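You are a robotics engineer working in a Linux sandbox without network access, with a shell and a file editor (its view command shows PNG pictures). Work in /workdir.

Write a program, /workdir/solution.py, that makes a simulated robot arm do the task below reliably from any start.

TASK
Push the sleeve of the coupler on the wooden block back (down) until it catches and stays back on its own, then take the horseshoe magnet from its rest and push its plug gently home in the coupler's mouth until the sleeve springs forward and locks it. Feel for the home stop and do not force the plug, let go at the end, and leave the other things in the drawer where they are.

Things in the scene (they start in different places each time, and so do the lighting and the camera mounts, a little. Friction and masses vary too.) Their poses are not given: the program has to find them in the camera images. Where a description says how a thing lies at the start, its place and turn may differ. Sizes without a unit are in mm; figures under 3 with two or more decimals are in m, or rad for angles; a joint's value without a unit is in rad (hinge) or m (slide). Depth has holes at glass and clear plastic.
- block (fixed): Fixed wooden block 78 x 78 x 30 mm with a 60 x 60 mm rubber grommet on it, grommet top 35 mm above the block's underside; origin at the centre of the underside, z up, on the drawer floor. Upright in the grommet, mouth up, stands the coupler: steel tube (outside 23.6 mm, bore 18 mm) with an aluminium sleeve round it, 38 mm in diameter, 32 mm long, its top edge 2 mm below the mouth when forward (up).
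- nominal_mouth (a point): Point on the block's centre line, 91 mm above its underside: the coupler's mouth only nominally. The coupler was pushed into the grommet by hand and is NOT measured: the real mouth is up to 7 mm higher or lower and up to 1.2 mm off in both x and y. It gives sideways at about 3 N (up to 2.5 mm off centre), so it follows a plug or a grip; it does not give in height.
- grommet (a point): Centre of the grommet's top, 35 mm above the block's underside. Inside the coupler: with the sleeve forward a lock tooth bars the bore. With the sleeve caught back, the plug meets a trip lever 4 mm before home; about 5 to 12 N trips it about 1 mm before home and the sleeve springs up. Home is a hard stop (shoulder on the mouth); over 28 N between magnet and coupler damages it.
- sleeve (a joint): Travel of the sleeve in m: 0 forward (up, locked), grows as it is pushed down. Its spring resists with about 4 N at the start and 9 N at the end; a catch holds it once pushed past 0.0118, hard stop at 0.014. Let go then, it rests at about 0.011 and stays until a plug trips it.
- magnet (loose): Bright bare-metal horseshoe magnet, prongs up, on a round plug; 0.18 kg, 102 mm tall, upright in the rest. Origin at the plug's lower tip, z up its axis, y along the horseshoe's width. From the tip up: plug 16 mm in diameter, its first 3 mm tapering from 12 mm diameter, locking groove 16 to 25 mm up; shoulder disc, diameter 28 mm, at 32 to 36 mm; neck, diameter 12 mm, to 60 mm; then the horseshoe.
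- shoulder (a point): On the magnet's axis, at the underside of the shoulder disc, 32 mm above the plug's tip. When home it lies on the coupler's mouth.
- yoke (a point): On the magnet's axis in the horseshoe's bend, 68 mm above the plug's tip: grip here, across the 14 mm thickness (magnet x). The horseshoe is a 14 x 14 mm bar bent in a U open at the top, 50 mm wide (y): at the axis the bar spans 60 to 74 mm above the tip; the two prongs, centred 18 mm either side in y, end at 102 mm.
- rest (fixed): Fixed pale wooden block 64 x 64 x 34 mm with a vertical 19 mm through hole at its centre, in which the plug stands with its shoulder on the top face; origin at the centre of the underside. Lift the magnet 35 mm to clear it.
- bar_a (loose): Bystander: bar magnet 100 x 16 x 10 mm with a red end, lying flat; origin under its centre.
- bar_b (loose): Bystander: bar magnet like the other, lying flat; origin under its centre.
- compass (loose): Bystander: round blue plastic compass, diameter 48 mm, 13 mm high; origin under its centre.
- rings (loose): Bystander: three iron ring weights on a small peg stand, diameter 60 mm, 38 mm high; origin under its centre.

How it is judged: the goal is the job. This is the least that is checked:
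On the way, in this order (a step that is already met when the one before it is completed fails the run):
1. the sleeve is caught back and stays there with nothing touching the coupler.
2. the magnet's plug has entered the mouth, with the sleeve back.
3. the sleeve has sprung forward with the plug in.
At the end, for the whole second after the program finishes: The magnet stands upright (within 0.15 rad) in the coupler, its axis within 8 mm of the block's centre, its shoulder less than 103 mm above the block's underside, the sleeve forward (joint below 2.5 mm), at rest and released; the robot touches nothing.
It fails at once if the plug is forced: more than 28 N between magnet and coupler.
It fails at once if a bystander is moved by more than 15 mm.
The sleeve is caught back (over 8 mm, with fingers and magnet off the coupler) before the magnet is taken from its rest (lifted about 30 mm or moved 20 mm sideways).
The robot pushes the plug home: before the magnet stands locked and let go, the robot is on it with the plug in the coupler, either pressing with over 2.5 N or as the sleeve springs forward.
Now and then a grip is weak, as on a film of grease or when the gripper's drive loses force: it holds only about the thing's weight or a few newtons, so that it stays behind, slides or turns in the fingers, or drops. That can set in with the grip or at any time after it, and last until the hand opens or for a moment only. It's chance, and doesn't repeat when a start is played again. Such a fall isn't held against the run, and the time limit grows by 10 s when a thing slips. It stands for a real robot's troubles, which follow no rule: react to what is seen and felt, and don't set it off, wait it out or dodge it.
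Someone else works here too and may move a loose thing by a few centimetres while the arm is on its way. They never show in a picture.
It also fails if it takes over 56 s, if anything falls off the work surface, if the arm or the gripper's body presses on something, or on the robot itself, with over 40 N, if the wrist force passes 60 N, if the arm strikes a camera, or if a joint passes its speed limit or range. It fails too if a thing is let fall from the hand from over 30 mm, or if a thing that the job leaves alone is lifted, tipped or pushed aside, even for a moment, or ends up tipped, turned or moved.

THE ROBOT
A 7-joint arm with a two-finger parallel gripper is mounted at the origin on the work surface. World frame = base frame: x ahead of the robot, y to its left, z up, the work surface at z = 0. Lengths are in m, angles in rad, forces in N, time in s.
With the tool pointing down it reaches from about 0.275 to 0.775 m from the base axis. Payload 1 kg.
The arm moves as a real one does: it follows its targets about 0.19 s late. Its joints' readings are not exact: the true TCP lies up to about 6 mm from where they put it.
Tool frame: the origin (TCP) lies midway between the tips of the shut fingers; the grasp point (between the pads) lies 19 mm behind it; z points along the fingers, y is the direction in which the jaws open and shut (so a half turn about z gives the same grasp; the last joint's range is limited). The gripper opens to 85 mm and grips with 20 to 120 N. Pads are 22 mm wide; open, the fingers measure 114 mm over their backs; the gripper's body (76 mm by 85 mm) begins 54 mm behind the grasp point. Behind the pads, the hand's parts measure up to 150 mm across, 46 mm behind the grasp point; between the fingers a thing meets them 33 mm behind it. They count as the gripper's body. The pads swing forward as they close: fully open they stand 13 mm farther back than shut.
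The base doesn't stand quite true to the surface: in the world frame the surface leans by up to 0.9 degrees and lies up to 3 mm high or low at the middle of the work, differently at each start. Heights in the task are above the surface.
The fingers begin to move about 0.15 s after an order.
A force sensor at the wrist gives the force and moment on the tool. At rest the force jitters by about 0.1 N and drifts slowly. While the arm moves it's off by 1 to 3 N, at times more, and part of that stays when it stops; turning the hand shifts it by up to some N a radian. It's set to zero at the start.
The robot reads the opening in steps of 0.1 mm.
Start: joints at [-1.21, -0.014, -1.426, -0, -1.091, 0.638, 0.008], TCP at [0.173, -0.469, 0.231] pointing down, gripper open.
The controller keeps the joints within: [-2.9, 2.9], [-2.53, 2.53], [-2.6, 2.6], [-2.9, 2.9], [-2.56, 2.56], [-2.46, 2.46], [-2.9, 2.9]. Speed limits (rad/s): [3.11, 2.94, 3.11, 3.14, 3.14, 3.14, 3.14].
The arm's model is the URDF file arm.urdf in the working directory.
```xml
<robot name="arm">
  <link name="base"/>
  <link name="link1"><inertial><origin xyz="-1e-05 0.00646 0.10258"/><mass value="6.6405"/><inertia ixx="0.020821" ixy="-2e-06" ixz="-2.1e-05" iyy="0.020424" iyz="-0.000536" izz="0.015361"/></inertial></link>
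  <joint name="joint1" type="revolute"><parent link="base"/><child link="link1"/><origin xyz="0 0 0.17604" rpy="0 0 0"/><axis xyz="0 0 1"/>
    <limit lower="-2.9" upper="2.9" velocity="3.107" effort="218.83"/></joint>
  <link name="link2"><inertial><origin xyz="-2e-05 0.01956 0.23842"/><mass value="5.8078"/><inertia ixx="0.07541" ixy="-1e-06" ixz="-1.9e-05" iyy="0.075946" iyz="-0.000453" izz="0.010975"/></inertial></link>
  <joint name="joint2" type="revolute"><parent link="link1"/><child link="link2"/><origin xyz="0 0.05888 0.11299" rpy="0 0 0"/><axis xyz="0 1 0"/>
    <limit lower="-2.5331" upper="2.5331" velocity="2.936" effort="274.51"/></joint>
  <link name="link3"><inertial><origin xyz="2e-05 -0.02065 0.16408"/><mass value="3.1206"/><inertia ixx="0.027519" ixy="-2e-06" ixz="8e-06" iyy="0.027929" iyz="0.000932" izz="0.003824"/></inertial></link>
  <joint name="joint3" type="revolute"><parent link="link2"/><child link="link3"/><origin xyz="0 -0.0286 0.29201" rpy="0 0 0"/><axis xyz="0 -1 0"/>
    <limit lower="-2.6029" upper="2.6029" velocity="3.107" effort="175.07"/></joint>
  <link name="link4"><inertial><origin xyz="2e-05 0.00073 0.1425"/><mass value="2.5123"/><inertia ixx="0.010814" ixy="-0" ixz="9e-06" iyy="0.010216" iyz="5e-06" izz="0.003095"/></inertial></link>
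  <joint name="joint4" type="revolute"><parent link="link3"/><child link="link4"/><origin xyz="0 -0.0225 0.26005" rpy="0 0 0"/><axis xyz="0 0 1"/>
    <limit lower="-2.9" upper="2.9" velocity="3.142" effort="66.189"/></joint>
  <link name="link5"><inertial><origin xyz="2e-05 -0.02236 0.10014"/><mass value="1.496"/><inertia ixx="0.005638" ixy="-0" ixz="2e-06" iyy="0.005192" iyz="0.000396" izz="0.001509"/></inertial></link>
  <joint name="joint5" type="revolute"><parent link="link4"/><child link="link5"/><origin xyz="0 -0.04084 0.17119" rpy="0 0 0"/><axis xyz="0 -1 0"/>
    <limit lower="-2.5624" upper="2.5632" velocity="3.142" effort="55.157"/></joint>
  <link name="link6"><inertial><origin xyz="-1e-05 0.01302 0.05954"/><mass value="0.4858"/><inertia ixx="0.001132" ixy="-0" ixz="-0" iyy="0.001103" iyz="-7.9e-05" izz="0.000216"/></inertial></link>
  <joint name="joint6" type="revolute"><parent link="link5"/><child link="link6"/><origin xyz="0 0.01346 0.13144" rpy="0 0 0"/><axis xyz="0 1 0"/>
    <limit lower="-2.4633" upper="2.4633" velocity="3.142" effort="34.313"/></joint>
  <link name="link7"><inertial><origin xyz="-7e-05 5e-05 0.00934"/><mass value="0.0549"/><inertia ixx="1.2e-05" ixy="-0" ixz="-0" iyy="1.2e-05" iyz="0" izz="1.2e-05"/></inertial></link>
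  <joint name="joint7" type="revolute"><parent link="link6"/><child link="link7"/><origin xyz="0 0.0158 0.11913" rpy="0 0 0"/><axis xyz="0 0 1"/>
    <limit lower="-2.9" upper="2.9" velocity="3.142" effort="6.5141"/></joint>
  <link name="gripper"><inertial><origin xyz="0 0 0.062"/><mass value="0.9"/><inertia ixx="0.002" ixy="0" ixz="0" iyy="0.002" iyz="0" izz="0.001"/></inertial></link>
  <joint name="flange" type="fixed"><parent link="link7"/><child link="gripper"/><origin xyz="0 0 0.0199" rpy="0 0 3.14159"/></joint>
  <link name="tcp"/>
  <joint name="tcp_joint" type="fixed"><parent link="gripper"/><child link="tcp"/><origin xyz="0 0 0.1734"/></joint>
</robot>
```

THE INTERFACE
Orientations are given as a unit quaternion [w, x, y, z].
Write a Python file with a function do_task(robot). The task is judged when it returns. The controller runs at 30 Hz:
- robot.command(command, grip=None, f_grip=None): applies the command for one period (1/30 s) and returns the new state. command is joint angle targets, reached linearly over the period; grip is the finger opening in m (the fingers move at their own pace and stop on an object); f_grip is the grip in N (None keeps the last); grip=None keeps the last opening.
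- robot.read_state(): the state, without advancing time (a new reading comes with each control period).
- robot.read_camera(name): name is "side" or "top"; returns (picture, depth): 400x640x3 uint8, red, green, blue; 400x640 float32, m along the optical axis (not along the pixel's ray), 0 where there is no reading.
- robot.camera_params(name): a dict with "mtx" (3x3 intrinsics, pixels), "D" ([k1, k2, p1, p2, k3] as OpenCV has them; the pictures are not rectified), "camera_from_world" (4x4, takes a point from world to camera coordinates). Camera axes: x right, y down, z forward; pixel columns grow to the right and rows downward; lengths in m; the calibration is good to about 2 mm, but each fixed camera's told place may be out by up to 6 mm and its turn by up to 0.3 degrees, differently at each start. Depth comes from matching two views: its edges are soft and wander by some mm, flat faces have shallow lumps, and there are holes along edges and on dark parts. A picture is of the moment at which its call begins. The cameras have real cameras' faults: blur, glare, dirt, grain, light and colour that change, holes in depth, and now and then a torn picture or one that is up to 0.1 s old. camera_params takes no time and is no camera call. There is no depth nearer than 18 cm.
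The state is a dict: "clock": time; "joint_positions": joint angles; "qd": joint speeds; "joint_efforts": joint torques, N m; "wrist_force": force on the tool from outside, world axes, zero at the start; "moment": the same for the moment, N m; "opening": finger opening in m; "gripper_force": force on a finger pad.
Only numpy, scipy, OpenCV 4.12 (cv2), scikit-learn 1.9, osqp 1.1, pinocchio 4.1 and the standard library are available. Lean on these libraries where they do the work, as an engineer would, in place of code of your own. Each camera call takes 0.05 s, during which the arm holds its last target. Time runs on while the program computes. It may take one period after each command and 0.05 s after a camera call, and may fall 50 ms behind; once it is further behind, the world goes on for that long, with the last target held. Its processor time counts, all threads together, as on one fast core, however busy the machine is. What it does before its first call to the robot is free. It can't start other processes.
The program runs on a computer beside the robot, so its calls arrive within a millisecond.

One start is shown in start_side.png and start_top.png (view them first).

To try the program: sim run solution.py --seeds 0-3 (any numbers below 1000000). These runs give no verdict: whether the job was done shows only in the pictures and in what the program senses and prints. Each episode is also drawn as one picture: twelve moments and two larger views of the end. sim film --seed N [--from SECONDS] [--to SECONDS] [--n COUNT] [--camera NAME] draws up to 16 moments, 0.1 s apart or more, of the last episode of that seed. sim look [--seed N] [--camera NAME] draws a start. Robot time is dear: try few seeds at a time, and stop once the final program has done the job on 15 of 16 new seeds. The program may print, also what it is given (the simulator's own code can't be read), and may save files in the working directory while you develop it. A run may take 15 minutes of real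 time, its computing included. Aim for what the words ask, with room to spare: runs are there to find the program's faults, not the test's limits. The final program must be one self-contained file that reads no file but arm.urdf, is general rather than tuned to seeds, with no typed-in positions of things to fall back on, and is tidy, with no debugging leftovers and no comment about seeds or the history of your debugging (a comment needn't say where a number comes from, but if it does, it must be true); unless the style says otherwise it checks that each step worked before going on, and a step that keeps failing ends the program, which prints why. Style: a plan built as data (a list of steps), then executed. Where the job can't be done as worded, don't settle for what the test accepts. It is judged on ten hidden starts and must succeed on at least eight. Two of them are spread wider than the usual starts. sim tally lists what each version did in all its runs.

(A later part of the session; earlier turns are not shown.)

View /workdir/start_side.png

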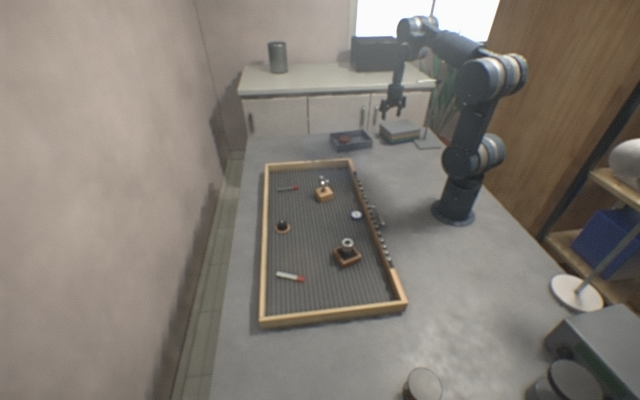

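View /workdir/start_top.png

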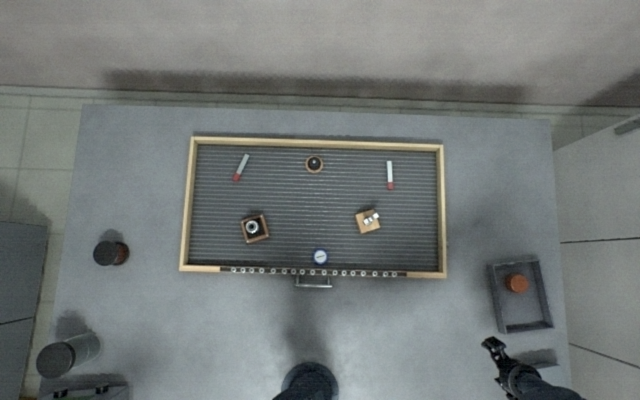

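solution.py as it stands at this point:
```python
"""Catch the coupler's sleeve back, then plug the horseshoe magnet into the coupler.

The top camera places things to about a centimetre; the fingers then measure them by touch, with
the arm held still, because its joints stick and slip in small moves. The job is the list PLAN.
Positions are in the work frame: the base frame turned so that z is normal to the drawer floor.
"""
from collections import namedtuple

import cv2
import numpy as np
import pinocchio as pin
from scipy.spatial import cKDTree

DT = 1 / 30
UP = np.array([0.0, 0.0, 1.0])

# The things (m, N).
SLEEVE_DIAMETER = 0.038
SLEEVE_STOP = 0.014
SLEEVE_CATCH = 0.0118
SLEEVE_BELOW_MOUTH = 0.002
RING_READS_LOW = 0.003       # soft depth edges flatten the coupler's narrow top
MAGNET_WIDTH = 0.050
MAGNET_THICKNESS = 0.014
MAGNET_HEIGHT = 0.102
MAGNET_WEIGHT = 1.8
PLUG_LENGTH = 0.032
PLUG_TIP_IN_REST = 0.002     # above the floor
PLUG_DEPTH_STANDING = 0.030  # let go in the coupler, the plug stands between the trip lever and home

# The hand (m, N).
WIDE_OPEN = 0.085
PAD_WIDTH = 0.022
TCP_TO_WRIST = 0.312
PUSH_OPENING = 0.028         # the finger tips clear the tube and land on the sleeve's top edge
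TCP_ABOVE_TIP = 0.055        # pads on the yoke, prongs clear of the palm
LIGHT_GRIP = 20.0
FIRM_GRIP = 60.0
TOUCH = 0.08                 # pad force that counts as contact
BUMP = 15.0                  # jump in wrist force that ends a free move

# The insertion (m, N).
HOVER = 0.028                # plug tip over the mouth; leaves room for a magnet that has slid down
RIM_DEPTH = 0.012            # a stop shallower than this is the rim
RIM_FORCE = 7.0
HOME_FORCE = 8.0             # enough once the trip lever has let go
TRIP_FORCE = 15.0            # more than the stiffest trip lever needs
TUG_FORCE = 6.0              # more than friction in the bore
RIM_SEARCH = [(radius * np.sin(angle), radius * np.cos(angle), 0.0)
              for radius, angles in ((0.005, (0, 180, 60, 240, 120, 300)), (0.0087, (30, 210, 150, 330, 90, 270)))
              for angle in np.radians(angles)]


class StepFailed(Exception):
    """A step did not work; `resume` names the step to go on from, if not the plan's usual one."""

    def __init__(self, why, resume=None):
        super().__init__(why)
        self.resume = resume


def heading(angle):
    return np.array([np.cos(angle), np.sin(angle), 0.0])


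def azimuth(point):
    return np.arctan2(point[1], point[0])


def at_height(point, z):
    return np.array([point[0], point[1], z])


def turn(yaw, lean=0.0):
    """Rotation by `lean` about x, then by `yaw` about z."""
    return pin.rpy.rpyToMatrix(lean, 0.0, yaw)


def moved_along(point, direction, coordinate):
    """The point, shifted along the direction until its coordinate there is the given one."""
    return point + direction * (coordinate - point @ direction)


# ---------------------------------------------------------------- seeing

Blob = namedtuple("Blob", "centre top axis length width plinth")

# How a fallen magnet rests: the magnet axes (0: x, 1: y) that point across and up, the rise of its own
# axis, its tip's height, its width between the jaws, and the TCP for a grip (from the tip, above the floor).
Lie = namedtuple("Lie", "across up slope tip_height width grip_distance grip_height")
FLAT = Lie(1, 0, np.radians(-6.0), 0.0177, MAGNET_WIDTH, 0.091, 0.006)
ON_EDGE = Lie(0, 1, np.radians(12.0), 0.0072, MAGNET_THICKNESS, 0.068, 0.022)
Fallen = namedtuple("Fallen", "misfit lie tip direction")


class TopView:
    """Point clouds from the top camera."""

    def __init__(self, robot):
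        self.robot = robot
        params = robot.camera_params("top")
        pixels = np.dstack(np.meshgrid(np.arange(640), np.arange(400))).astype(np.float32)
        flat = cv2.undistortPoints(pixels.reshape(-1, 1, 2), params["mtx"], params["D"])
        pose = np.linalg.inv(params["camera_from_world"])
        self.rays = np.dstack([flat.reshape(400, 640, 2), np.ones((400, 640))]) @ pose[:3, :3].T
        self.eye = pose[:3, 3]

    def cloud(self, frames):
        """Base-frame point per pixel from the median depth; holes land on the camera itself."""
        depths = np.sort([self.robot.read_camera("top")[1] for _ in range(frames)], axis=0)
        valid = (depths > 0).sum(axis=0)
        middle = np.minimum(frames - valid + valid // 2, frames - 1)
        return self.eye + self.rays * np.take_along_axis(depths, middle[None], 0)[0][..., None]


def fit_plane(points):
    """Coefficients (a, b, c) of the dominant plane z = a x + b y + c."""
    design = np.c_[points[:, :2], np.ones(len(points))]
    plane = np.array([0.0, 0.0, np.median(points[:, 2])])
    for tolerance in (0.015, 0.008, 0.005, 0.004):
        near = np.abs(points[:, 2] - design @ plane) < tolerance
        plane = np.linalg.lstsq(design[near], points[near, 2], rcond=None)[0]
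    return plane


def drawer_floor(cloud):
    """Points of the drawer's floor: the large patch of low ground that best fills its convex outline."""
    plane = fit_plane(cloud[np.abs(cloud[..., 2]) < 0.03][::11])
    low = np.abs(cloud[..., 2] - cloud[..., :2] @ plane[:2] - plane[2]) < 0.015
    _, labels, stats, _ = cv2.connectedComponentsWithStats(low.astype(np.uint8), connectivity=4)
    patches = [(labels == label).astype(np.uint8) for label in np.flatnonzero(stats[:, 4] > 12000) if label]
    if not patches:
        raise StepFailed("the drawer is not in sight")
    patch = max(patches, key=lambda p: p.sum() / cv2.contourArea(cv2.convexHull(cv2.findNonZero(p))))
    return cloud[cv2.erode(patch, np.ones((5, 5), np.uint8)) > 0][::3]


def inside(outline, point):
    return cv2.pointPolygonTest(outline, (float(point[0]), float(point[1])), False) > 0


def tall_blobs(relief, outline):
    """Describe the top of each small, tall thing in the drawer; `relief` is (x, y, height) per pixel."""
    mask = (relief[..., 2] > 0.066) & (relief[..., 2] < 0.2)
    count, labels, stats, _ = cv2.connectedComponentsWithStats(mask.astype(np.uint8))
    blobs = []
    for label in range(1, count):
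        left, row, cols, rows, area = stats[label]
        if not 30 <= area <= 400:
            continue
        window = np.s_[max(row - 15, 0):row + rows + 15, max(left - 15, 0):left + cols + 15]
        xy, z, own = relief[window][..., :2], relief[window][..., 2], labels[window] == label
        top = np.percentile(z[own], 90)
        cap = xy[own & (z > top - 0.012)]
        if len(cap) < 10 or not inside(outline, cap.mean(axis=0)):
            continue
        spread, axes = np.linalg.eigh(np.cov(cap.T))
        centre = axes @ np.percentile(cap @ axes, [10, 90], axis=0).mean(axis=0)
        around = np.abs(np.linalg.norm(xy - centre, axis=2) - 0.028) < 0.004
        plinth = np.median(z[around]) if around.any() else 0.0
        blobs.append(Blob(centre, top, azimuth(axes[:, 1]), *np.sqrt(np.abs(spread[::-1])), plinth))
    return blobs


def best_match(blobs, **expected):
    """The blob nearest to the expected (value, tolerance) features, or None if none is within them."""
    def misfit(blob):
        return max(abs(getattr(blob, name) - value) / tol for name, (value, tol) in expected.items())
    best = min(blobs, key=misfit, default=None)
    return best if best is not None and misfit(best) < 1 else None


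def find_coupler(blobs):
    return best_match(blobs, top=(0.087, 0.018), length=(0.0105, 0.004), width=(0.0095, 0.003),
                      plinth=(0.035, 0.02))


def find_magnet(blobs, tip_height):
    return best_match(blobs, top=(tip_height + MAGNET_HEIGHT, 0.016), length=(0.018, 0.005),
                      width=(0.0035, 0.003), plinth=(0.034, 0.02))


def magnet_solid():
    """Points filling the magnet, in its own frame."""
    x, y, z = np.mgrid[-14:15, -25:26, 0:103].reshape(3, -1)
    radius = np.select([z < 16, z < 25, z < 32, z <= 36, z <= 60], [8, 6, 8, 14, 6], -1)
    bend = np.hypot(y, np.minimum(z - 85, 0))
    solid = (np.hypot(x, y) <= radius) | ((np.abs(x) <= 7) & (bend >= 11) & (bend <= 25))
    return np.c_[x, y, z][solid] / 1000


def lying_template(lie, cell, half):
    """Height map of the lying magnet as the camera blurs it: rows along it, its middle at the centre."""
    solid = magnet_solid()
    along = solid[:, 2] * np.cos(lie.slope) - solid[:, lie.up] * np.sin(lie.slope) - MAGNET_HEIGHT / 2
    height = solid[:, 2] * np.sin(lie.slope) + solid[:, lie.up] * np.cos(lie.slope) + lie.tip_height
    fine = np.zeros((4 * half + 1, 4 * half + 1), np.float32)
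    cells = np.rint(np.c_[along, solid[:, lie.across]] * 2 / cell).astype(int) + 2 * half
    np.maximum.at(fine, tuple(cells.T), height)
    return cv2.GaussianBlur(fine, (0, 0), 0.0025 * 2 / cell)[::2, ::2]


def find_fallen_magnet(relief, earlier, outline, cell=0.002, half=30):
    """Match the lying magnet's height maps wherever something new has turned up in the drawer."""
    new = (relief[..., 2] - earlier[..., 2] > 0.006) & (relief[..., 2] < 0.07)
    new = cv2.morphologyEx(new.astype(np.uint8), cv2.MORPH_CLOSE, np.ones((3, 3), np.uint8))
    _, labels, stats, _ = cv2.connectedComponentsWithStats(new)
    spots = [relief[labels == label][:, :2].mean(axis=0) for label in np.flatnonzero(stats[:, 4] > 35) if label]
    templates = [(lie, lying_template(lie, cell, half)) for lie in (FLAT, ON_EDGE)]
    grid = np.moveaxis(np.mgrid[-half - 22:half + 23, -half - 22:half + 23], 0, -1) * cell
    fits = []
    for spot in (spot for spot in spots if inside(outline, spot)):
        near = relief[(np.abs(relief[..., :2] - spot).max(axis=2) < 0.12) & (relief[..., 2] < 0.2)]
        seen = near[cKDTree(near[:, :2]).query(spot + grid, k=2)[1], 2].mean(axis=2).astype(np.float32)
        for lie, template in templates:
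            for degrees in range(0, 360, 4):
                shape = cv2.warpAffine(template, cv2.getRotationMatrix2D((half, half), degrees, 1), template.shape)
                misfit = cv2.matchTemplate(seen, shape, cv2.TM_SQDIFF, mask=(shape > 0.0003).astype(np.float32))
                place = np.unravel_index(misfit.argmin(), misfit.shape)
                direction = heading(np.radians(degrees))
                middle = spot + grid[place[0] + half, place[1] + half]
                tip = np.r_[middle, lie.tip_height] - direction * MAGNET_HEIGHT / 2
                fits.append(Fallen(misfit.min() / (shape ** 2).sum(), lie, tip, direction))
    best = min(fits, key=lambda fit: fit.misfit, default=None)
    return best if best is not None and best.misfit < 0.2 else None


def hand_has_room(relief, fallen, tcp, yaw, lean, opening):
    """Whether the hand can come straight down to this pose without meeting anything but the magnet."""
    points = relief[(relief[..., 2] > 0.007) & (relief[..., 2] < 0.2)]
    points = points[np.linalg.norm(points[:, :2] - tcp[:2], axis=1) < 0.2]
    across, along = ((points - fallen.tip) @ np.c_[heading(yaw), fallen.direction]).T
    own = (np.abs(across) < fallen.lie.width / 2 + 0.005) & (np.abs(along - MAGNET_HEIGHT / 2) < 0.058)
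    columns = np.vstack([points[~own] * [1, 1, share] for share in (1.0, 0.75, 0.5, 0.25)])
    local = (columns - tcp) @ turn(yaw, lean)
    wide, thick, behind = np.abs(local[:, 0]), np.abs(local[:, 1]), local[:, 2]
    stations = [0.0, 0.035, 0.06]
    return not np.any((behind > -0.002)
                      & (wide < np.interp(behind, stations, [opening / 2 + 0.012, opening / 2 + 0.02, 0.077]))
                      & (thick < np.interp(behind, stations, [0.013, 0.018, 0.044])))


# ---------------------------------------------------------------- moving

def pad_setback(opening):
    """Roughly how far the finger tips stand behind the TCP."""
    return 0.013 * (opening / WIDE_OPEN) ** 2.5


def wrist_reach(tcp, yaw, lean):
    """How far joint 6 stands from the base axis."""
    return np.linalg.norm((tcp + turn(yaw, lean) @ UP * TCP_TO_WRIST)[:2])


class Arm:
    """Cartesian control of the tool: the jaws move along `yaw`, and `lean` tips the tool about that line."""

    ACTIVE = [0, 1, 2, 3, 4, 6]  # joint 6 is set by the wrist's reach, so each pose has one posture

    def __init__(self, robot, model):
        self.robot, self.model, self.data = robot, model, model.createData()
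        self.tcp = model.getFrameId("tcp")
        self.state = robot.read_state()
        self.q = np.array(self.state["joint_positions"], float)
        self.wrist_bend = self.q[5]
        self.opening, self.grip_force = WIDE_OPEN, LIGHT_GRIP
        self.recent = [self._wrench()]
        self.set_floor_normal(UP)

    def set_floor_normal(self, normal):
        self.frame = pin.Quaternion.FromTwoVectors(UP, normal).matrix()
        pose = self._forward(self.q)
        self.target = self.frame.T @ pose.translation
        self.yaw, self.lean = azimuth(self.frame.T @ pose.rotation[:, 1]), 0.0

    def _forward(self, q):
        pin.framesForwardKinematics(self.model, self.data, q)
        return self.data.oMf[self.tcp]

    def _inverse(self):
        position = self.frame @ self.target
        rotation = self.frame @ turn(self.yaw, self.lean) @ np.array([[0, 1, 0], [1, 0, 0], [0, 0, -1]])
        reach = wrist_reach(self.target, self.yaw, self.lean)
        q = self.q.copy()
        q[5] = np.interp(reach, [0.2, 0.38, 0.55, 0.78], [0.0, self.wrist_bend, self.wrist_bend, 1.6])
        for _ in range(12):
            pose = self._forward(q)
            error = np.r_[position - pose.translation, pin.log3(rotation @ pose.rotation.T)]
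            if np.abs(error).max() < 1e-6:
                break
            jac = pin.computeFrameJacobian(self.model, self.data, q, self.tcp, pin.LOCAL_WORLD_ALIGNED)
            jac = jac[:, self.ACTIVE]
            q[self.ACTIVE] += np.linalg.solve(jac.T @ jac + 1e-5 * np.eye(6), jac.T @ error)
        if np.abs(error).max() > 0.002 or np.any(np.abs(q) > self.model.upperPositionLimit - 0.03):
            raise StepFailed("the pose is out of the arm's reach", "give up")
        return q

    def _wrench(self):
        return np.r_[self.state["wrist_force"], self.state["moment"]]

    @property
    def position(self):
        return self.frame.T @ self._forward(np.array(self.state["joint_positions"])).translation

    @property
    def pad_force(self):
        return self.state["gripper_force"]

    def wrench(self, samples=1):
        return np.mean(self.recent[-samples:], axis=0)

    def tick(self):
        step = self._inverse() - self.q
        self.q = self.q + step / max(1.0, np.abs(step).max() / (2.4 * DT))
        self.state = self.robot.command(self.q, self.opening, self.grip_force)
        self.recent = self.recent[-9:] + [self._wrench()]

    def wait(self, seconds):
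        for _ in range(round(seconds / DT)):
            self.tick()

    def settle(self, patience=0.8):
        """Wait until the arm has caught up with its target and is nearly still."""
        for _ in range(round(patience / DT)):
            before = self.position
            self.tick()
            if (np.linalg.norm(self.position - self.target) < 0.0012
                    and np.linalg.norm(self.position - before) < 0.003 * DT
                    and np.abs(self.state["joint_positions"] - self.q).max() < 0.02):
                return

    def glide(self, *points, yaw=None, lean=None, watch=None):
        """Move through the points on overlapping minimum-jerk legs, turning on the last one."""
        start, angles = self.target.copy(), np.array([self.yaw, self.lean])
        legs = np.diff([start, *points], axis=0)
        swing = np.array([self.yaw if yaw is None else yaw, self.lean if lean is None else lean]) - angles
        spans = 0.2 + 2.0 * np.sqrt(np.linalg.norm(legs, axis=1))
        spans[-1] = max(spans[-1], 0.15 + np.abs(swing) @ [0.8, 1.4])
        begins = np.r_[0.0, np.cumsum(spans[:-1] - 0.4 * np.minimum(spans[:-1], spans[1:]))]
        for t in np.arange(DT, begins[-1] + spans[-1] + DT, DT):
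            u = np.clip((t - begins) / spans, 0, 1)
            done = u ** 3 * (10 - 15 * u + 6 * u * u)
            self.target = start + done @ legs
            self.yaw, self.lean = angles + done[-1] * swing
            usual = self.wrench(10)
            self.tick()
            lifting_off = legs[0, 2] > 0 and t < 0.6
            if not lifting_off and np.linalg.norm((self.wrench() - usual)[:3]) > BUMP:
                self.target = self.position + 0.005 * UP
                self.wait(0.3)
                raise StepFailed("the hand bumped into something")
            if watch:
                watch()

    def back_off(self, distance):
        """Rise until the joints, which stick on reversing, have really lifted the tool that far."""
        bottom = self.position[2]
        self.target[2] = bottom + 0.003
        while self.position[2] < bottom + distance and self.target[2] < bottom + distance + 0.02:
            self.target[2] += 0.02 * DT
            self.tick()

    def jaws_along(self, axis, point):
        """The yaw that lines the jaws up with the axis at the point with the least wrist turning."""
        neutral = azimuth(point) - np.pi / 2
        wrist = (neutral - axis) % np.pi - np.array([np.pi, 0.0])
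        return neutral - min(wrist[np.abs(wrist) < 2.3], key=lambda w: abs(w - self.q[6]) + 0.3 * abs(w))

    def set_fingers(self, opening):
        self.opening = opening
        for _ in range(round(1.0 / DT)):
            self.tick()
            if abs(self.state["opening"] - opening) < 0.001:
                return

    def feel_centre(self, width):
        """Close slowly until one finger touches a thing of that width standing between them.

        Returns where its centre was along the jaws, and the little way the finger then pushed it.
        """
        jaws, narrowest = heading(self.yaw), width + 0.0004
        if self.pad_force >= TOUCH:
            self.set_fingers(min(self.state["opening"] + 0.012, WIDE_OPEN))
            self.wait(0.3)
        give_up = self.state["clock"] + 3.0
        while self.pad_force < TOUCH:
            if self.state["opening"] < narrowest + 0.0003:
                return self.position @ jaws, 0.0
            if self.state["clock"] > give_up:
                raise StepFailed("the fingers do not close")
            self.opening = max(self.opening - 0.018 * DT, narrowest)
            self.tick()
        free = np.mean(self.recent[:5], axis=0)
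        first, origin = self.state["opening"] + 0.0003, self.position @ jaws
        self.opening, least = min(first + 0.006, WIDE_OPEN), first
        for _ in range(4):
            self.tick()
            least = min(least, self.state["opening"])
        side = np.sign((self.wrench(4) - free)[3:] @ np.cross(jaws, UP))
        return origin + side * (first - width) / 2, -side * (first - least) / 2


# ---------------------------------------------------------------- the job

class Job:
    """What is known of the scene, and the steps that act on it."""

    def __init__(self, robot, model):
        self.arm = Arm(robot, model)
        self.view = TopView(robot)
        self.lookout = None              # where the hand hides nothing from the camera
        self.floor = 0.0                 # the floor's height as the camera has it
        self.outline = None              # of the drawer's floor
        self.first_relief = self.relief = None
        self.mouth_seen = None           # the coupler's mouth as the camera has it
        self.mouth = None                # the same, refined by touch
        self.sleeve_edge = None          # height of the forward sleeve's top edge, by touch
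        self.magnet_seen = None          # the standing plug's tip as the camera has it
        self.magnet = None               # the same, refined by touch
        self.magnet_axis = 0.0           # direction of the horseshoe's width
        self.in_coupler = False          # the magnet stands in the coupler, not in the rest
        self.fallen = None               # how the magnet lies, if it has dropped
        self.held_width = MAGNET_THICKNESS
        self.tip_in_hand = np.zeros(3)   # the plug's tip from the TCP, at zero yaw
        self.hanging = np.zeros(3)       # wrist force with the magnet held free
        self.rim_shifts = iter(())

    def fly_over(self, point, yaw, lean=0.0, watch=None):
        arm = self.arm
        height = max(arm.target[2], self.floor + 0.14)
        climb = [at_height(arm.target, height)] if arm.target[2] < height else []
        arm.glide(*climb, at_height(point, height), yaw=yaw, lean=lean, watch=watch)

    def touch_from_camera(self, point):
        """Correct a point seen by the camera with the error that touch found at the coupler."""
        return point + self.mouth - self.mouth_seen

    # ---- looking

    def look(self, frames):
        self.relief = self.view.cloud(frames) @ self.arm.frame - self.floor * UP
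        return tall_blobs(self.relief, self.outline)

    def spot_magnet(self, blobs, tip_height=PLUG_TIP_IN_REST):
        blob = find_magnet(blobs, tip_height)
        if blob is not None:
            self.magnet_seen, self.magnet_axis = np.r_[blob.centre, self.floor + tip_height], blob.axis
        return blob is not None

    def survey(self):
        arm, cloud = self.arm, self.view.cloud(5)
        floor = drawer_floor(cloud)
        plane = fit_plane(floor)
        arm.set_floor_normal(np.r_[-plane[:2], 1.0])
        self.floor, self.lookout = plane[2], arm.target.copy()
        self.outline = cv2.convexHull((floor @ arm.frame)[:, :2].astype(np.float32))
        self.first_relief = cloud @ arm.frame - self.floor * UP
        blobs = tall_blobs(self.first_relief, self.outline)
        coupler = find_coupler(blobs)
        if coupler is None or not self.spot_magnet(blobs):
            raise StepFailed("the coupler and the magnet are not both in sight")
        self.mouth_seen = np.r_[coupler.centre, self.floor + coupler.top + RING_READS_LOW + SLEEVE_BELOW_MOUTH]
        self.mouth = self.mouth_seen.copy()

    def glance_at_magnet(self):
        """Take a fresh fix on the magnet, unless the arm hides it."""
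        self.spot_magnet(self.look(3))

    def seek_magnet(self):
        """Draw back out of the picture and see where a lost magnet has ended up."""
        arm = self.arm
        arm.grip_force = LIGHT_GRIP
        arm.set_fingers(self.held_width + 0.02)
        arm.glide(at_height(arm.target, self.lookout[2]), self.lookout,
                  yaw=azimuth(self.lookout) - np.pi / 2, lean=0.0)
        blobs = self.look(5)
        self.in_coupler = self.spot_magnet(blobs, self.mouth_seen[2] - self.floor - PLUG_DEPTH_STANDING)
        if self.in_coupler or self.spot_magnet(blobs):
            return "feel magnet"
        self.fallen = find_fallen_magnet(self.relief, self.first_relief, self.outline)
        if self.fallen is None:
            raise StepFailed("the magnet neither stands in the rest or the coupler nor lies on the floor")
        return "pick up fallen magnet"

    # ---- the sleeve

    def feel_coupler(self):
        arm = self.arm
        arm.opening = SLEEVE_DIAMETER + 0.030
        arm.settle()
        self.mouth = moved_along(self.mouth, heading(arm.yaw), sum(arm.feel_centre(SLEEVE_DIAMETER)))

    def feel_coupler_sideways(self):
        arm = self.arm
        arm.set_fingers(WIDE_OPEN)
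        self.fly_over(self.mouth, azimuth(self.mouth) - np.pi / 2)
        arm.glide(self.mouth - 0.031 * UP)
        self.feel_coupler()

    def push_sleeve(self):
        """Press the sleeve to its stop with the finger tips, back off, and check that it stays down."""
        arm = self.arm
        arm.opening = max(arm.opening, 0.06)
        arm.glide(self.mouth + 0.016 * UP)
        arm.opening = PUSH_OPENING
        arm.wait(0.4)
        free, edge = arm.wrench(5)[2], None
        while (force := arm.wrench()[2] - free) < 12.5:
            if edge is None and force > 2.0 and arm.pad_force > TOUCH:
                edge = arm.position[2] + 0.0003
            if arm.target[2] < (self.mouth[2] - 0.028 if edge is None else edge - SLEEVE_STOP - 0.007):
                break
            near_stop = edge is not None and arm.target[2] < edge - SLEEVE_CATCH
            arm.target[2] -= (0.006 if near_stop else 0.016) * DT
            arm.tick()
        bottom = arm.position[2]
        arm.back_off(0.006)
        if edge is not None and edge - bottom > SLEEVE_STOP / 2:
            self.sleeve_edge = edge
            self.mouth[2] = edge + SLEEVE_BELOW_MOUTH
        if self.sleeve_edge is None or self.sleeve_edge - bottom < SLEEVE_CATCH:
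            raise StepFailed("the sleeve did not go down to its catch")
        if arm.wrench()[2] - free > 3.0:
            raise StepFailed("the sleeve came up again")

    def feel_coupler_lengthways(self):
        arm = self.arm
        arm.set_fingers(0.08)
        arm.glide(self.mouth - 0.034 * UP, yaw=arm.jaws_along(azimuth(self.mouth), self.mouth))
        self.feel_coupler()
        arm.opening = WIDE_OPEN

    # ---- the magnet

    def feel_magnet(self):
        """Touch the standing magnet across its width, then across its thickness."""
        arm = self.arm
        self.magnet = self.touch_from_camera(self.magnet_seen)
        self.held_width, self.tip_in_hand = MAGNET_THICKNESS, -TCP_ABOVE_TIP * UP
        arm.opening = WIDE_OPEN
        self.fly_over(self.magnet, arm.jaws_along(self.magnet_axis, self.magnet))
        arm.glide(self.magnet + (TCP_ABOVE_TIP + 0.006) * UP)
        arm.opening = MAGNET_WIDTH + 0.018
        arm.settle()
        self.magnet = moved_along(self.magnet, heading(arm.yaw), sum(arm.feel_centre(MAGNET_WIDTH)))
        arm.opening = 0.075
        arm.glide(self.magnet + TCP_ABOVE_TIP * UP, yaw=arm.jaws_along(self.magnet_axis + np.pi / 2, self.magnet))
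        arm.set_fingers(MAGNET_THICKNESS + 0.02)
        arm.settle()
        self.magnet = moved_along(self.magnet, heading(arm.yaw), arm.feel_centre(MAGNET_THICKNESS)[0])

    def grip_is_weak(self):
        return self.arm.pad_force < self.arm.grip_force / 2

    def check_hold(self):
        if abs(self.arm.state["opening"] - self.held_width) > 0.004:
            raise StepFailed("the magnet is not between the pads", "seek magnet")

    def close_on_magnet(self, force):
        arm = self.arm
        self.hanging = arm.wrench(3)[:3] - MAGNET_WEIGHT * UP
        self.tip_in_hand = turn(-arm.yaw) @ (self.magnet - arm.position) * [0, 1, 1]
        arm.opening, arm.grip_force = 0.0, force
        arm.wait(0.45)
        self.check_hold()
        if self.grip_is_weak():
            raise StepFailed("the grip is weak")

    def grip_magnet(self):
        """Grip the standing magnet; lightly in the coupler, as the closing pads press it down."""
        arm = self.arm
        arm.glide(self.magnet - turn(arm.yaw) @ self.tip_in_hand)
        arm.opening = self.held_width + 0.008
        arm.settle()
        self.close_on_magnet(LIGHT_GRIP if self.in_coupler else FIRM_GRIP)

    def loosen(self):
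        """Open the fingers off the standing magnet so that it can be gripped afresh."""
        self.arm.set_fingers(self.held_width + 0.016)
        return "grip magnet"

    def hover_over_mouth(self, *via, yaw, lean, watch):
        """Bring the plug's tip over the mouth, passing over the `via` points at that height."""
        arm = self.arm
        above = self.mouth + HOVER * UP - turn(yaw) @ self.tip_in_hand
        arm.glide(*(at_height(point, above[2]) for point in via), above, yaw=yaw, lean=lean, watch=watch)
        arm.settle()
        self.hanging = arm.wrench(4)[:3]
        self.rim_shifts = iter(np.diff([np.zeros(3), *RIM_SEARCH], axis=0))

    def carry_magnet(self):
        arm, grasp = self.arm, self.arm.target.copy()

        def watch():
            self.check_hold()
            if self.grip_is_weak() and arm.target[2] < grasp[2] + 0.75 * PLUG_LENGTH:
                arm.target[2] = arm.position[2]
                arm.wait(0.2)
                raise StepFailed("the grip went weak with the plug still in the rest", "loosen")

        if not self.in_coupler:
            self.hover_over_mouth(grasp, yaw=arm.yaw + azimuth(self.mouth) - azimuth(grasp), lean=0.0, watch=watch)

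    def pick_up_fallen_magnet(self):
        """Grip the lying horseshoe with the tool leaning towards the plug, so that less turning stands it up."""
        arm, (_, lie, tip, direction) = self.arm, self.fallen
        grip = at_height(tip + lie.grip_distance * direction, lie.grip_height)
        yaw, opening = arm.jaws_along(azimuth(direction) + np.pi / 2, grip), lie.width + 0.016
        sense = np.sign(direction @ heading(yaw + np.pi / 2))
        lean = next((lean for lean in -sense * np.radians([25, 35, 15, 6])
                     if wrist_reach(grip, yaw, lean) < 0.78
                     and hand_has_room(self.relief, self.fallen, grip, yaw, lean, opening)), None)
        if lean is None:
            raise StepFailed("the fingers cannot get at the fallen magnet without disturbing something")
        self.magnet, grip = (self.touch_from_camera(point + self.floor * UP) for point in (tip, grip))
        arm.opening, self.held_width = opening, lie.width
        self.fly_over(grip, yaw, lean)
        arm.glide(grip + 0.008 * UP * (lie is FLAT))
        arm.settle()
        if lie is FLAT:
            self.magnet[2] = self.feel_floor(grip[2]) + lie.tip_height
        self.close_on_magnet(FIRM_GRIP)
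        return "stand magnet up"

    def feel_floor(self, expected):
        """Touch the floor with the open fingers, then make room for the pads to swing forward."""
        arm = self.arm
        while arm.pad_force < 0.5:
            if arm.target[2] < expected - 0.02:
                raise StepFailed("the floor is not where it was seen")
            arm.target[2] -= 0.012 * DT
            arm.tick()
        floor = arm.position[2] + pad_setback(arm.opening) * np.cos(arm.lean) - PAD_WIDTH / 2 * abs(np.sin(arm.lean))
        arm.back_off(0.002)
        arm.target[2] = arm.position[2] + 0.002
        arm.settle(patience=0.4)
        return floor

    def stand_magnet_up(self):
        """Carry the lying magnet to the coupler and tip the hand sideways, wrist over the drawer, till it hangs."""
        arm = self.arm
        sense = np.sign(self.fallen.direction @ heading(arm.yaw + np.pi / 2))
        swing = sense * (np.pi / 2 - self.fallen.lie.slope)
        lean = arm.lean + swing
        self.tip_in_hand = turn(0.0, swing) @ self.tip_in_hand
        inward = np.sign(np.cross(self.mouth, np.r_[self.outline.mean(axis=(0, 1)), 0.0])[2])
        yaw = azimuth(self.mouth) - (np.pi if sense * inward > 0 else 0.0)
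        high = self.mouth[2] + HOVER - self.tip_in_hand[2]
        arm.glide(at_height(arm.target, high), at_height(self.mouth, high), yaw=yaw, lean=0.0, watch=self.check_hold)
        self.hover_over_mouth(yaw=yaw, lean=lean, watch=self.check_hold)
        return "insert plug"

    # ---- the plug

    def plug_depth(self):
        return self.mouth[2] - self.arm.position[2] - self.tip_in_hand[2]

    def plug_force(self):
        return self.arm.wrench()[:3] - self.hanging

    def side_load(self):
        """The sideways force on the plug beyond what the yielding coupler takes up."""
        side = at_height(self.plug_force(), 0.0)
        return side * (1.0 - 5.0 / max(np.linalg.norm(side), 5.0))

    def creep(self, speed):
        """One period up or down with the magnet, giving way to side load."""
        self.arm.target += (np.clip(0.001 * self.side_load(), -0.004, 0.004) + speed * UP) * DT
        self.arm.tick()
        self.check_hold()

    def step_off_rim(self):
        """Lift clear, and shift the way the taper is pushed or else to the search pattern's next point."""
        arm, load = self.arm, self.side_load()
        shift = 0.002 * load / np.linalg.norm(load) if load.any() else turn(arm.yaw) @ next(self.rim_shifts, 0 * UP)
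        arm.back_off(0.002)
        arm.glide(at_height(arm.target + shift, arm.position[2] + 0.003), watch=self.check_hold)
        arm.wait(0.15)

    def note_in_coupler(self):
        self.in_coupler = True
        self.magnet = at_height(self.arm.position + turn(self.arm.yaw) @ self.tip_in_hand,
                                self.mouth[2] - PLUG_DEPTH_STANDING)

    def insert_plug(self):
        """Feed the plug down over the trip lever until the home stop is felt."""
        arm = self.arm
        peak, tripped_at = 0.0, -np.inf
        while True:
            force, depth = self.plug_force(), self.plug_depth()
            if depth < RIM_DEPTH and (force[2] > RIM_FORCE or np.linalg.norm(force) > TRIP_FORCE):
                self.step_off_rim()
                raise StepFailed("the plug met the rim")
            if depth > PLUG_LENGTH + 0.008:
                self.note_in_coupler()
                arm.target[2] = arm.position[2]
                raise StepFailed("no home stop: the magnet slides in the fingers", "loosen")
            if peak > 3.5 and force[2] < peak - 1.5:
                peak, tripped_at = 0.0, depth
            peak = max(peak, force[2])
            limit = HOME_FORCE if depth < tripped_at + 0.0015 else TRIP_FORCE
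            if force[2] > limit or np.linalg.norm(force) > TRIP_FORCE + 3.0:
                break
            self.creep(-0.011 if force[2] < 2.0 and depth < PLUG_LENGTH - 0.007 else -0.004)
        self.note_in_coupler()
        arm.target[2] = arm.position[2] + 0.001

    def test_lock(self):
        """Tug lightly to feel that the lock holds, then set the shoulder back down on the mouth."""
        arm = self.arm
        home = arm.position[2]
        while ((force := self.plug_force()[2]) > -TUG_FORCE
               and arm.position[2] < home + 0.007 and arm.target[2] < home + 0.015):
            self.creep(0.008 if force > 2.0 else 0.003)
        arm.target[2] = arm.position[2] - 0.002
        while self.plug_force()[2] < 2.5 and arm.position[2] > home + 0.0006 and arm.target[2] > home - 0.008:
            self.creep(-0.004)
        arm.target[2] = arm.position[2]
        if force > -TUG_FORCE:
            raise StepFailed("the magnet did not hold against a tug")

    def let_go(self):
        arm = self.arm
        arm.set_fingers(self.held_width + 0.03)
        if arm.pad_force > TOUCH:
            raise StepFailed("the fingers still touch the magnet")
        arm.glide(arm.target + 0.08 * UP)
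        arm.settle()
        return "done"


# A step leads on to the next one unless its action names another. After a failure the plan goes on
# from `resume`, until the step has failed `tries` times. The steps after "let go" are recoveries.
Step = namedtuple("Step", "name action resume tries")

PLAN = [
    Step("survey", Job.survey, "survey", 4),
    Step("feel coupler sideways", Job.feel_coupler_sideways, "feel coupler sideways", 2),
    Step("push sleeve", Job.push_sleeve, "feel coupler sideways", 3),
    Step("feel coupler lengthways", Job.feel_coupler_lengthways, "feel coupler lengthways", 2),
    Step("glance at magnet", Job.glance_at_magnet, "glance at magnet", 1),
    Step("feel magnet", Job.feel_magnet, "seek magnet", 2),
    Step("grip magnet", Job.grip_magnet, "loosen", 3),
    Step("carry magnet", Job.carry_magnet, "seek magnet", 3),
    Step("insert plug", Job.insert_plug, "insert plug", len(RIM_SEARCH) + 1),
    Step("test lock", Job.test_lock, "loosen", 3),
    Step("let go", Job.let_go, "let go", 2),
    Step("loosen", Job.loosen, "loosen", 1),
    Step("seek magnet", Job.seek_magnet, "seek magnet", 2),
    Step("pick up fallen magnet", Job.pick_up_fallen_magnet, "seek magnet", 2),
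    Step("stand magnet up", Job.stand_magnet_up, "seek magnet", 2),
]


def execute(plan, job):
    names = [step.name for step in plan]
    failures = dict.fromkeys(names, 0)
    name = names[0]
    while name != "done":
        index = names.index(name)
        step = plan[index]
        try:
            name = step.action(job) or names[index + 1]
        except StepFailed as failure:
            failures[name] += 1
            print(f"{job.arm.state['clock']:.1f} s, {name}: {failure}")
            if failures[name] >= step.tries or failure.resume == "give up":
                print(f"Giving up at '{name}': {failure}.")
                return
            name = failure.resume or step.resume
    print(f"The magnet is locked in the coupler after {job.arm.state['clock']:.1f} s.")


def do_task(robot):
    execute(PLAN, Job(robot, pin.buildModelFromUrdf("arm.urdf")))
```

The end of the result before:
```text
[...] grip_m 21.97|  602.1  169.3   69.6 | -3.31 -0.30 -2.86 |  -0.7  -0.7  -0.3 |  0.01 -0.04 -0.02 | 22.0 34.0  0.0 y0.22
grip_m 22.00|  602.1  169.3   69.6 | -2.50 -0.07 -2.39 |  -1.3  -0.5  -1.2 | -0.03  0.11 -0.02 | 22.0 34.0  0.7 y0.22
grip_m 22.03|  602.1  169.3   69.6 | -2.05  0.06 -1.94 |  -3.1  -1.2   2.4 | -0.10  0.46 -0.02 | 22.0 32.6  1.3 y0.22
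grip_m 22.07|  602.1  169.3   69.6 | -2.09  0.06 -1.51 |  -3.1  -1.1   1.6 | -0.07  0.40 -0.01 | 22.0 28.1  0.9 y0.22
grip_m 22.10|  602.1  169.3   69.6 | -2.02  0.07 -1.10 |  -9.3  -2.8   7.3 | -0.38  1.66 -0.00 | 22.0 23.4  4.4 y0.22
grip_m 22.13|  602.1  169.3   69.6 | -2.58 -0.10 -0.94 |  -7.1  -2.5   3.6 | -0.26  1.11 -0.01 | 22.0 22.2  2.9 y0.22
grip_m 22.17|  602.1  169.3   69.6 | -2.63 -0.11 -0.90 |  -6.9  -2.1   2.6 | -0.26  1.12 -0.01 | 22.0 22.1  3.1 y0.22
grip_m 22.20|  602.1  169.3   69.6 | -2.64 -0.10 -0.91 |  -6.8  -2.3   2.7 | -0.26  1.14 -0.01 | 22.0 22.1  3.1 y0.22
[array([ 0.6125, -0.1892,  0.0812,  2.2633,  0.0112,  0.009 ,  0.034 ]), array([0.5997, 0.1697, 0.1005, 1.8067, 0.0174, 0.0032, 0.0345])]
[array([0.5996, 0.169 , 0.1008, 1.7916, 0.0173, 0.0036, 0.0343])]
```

```bash
cd /workdir; python3 - <<'E'
s=open('/workdir/solution.py').read()
def rep(a,b):
    global s
    assert s.count(a)==1,a
    s=s.replace(a,b)
rep('''        self.opening, least = min(first + 0.006, WIDE_OPEN), first
        for _ in range(4):
            self.tick()
            least = min(least, self.state["opening"])
        side = np.sign((self.wrench(4) - free)[3:] @ np.cross(jaws, UP))
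''','''        self.opening, least = min(first + 0.006, WIDE_OPEN), first
        push = self.pad_force * (self.wrench() - free)
        for _ in range(4):
            self.tick()
            least = min(least, self.state["opening"])
            push += self.pad_force * (self.wrench() - free)
        side = np.sign(push[3:] @ np.cross(jaws, UP))  # the moment shows a light touch better than the force
''')
rep('''    def feel_magnet(self):
        """Touch the standing magnet across its width, then across its thickness."""
''','''    def feel_magnet_width(self):
''')
rep('''        arm.opening = 0.075
        arm.glide(self.magnet + TCP_ABOVE_TIP * UP, yaw=arm.jaws_along(self.magnet_axis + np.pi / 2, self.magnet))
        arm.set_fingers(MAGNET_THICKNESS + 0.02)
''','''
    def feel_magnet_thickness(self):
        arm = self.arm
        arm.opening = 0.075
        arm.glide(self.magnet + TCP_ABOVE_TIP * UP, yaw=arm.jaws_along(self.magnet_axis + np.pi / 2, self.magnet))
        arm.set_fingers(MAGNET_THICKNESS + 0.022)
''')
rep('''        arm.opening = self.held_width + 0.008
        arm.settle()
''','''        arm.settle()
        arm.set_fingers(self.held_width + 0.007)
        if arm.pad_force > 0.5:
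            arm.set_fingers(self.held_width + 0.03)
            raise StepFailed("the magnet is not midway between the fingers", "seek magnet")
''')
rep('''    Step("feel magnet", Job.feel_magnet, "seek magnet", 2),
''','''    Step("feel magnet width", Job.feel_magnet_width, "seek magnet", 2),
    Step("feel magnet thickness", Job.feel_magnet_thickness, "seek magnet", 2),
''')
rep('return "feel magnet"','return "feel magnet width"')
rep('''        arm.glide(grip + 0.008 * UP * (lie is FLAT))
''','''        arm.glide(grip + 0.003 * UP)
''')
rep("expected - 0.02:","expected - 0.025:")
rep('''        self.rim_shifts = iter(())
''','''        self.rim_shifts = iter(())
        self.met_rim = False
''')
rep('''        self.rim_shifts = iter(np.diff([np.zeros(3), *RIM_SEARCH], axis=0))
''','''        self.rim_shifts, self.met_rim = iter(np.diff([np.zeros(3), *RIM_SEARCH], axis=0)), False
''')
rep('''        arm.back_off(0.002)
        arm.glide(at_height(arm.target + shift, arm.position[2] + 0.003), watch=self.check_hold)
        arm.wait(0.15)
''','''        self.met_rim = True
        arm.back_off(0.001)
        arm.glide(at_height(arm.target + shift, arm.position[2] + 0.0015), watch=self.check_hold)
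        arm.wait(0.1)
''')
rep('''            self.creep(-0.011 if force[2] < 2.0 and depth < PLUG_LENGTH - 0.007 else -0.004)
''','''            if force[2] > 2.0 or depth > PLUG_LENGTH - 0.007:
                self.creep(-0.004)
            else:
                self.creep(-0.006 if self.met_rim and depth < 0.002 else -0.011)
''')
open('/workdir/solution.py','w').write(s)
E
cat > t_inj.py <<'E'
import sys; sys.path.insert(0,'/workdir')
import numpy as np, dev, solution as S
st={}
def pulse(a):
    st['n']=st.get('n',0)+1; a.opening=0.017 if st['n']<12 else 0.0; st['done']=st['n']>=12
def hook(cur,a):
    j=cur['job']; m=st['mode']
    if st.get('done'): return
    if m=='rim' and cur['t']=='grip_magnet': j.mouth[:2]+=[.004,-.004]; st['done']=1
    if m=='stay' and cur['t']=='carry_magnet' and (a.position[2]>j.magnet[2]+.075 or 'n' in st): pulse(a)
    if m=='over' and cur['t']=='insert_plug' and (j.plug_depth()>-.01 or 'n' in st): pulse(a)
    if m=='tug' and cur['t']=='test_lock': st['done']=1; raise S.StepFailed('injected')
def do_task(robot):
    tag=int(abs(robot.camera_params('top')['camera_from_world'][0][3]*1e6))
    st['mode']={5096:'tug',15198:'rim',15174:'stay',7249:'over'}[tag]; print(st)
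    dev.do_task(robot,hook)
E
sim run t_inj.py --seeds 21-24
```

```text
seed 21: ran (39.07 s)
  peaks (forces smoothed over 0.04 s; joint_speed as a share of its limit): {'wrist_N': 14.78, 'joint_speed': 0.61}
  printed:
    {'mode': 'tug'}
        0.0 survey                   Fz 0.0..0.0  
         feel w38 off 3.4 pushed -1.4
        5.1 feel coupler sideways    Fz -1.8..2.8  
       10.0 push sleeve              Fz -1.2..13.6  
         feel w38 off 5.0 pushed -1.3
       13.9 feel coupler lengthways  Fz -0.7..3.7  
       13.9 glance at magnet         Fz 0.0..0.0  
         feel w50 off 0.6 pushed -0.4
       19.0 feel magnet width        Fz -1.9..2.6  
         feel w14 off -4.9 pushed 1.3
       21.8 feel magnet thickness    Fz -0.5..2.8  
       23.3 grip magnet              Fz -1.0..8.0  
       25.9 carry magnet             Fz -4.5..1.7  
       31.8 insert plug              Fz -2.2..6.8 depth 29.5 Fxy 1.4 
       31.8 test lock                Fz 0.0..0.0 depth 29.5 Fxy 1.3 
    31.8 s, test lock: injected
       32.1 loosen                   Fz -0.3..8.7  
       33.1 grip magnet              Fz -0.1..1.3  
       33.1 carry magnet             Fz 0.0..0.0  
       34.1 insert plug              Fz -1.0..13.4 depth 30.9 Fxy 4.0 
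       35.8 test lock                Fz -9.3..15.1 depth 30.3 Fxy 3.8 
       37.8 let go                   Fz -0.7..1.3  
    The magnet is locked in the coupler after 37.8 s.
    tag 5096 mouth [ 608.4 -190.1   98.8] corr [-4.1 -0.9 -6.5] mag [ 610.  -190.8   68.8] corr [  10.4 -359.8   47.7] inhand [  0.    0.1 -54.9]
seed 22: ran (41.1 s)
  peaks (forces smoothed over 0.04 s; joint_speed as a share of its limit): {'wrist_N': 11.74, 'joint_speed': 0.73}
  printed:
    {'mode': 'rim'}
        0.0 survey                   Fz 0.0..0.0  
         feel w38 off -6.2 pushed 1.3
        5.2 feel coupler sideways    Fz -1.8..3.2  
       10.1 push sleeve              Fz -0.8..12.7  
         feel w38 off 1.0 pushed -0.8
       14.4 feel coupler lengthways  Fz -1.1..4.4  
       14.4 glance at magnet         Fz 0.0..0.0  
         feel w50 off 1.5 pushed -1.3
       19.0 feel magnet width        Fz -1.6..1.4  
         feel w14 off -4.3 pushed 1.4
       22.0 feel magnet thickness    Fz -0.7..1.1  
       23.5 grip magnet              Fz -1.3..3.5  
       26.1 carry magnet             Fz -4.5..-0.1  
       29.9 insert plug              Fz -2.5..10.1 depth -5.1 Fxy 2.8 
    29.9 s, insert plug: the plug met the rim
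       31.6 insert plug              Fz -2.2..8.7 depth -1.5 Fxy 2.2 
    31.6 s, insert plug: the plug met the rim
       36.4 insert plug              Fz -2.3..7.2 depth 33.8 Fxy 1.6 
       38.1 test lock                Fz -9.1..9.7 depth 33.0 Fxy 4.4 
       39.8 let go                   Fz -1.2..1.4  
    The magnet is locked in the coupler after 39.8 s.
    tag 15198 mouth [552.9 253.   93.9] corr [ 1.2  1.1 -9.7] mag [548.8 255.8  63.9] corr [ 10.1 412.7  48.2] inhand [ -0.   -0.1 -54.8]
seed 23: ran (50.48 s)
  peaks (forces smoothed over 0.04 s; joint_speed as a share of its limit): {'wrist_N': 15.02, 'joint_speed': 0.61}
  printed:
    {'mode': 'stay'}
        0.0 survey                   Fz 0.0..0.0  
         feel w38 off -5.6 pushed 1.4
        5.0 feel coupler sideways    Fz -0.9..3.0  
        9.8 push sleeve              Fz -1.6..14.9  
         feel w38 off 2.0 pushed -1.3
       14.0 feel coupler lengthways  Fz -1.0..2.7  
       14.0 glance at magnet         Fz 0.0..0.0  
         feel w50 off 1.0 pushed -0.6
       18.6 feel magnet width        Fz -1.7..6.2  
         feel w14 off -4.4 pushed 1.4
       21.5 feel magnet thickness    Fz -0.8..0.8  
       23.1 grip magnet              Fz -1.5..1.3  
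       24.2 carry magnet             Fz -5.1..1.0  
    24.2 s, carry magnet: the magnet is not between the pads
       26.9 seek magnet              Fz -2.0..1.6  None
         feel w50 off 3.0 pushed -1.4
       31.9 feel magnet width        Fz -1.3..1.2  
         feel w14 off -3.1 pushed 1.3
       35.0 feel magnet thickness    Fz -0.8..1.2  
       36.8 grip magnet              Fz -1.9..1.9  
       39.2 carry magnet             Fz -5.0..-0.0  
       45.8 insert plug              Fz -2.7..6.7 depth 32.1 Fxy 2.0 
       47.7 test lock                Fz -11.5..10.7 depth 31.4 Fxy 3.6 
       49.2 let go                   Fz -1.1..1.4  
    The magnet is locked in the coupler after 49.2 s.
    tag 15174 mouth [ 622.1 -145.    93.5] corr [-0.4  4.7 -6.5] mag [ 622.3 -145.    63.5] corr [   1.6 -330.    52.7] inhand [ -0.    0.1 -54.9]
seed 24: ran (45.02 s)
  peaks (forces smoothed over 0.04 s; joint_speed as a share of its limit): {'wrist_N': 56.74, 'joint_speed': 0.61}
  printed:
    {'mode': 'over'}
        0.0 survey                   Fz 0.0..0.0  
         feel w38 off 7.4 pushed -1.3
        4.9 feel coupler sideways    Fz -1.6..2.5  
        8.9 push sleeve              Fz -1.6..13.5  
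         feel w38 off -1.7 pushed 1.3
       13.2 feel coupler lengthways  Fz -1.1..3.4  
       13.2 glance at magnet         Fz 0.0..0.0  
         feel w50 off -0.8 pushed 0.6
       17.8 feel magnet width        Fz -1.6..1.6  
         feel w14 off 0.0 pushed 0.0
       21.1 feel magnet thickness    Fz -0.7..0.7  
       22.0 grip magnet              Fz -0.5..12.1  
       24.2 carry magnet             Fz -5.7..11.6  
       27.4 insert plug              Fz -24.1..7.1 depth -9.3 Fxy 4.5 
    27.4 s, insert plug: the hand bumped into something
       27.9 insert plug              Fz -46.3..-26.7 depth -10.7 Fxy 5.0 
    27.9 s, insert plug: the magnet is not between the pads
       30.5 seek magnet              Fz -56.7..1.4  None
         feel w50 off 2.1 pushed -1.4
       35.2 feel magnet width        Fz -1.4..1.7  
         feel w14 off -3.3 pushed 1.3
       38.3 feel magnet thickness    Fz -0.8..1.2  
       39.8 grip magnet              Fz -0.5..2.0  
       39.8 carry magnet             Fz 0.0..0.0  
       40.7 insert plug              Fz -1.1..14.0 depth 30.1 Fxy 5.0 
       42.0 test lock                Fz -8.6..15.7 depth 29.7 Fxy 4.9 
       43.7 let go                   Fz -1.2..4.6  
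    The magnet is locked in the coupler after 43.7 s.
    tag 7249 mouth [491.4  94.6  84.4] corr [ 0.9 -6.7  2.8] mag [489.3  94.2  54.4] corr [ 6.  -4.4  2.8] inhand [ -0.    0.  -54.8]
seed 21 drawn, picture: /workdir/pics/film_35_21.png
seed 22 drawn, picture: /workdir/pics/film_35_22.png
seed 23 drawn, picture: /workdir/pics/film_35_23.png
seed 24 drawn, picture: /workdir/pics/film_35_24.png
4 run
```

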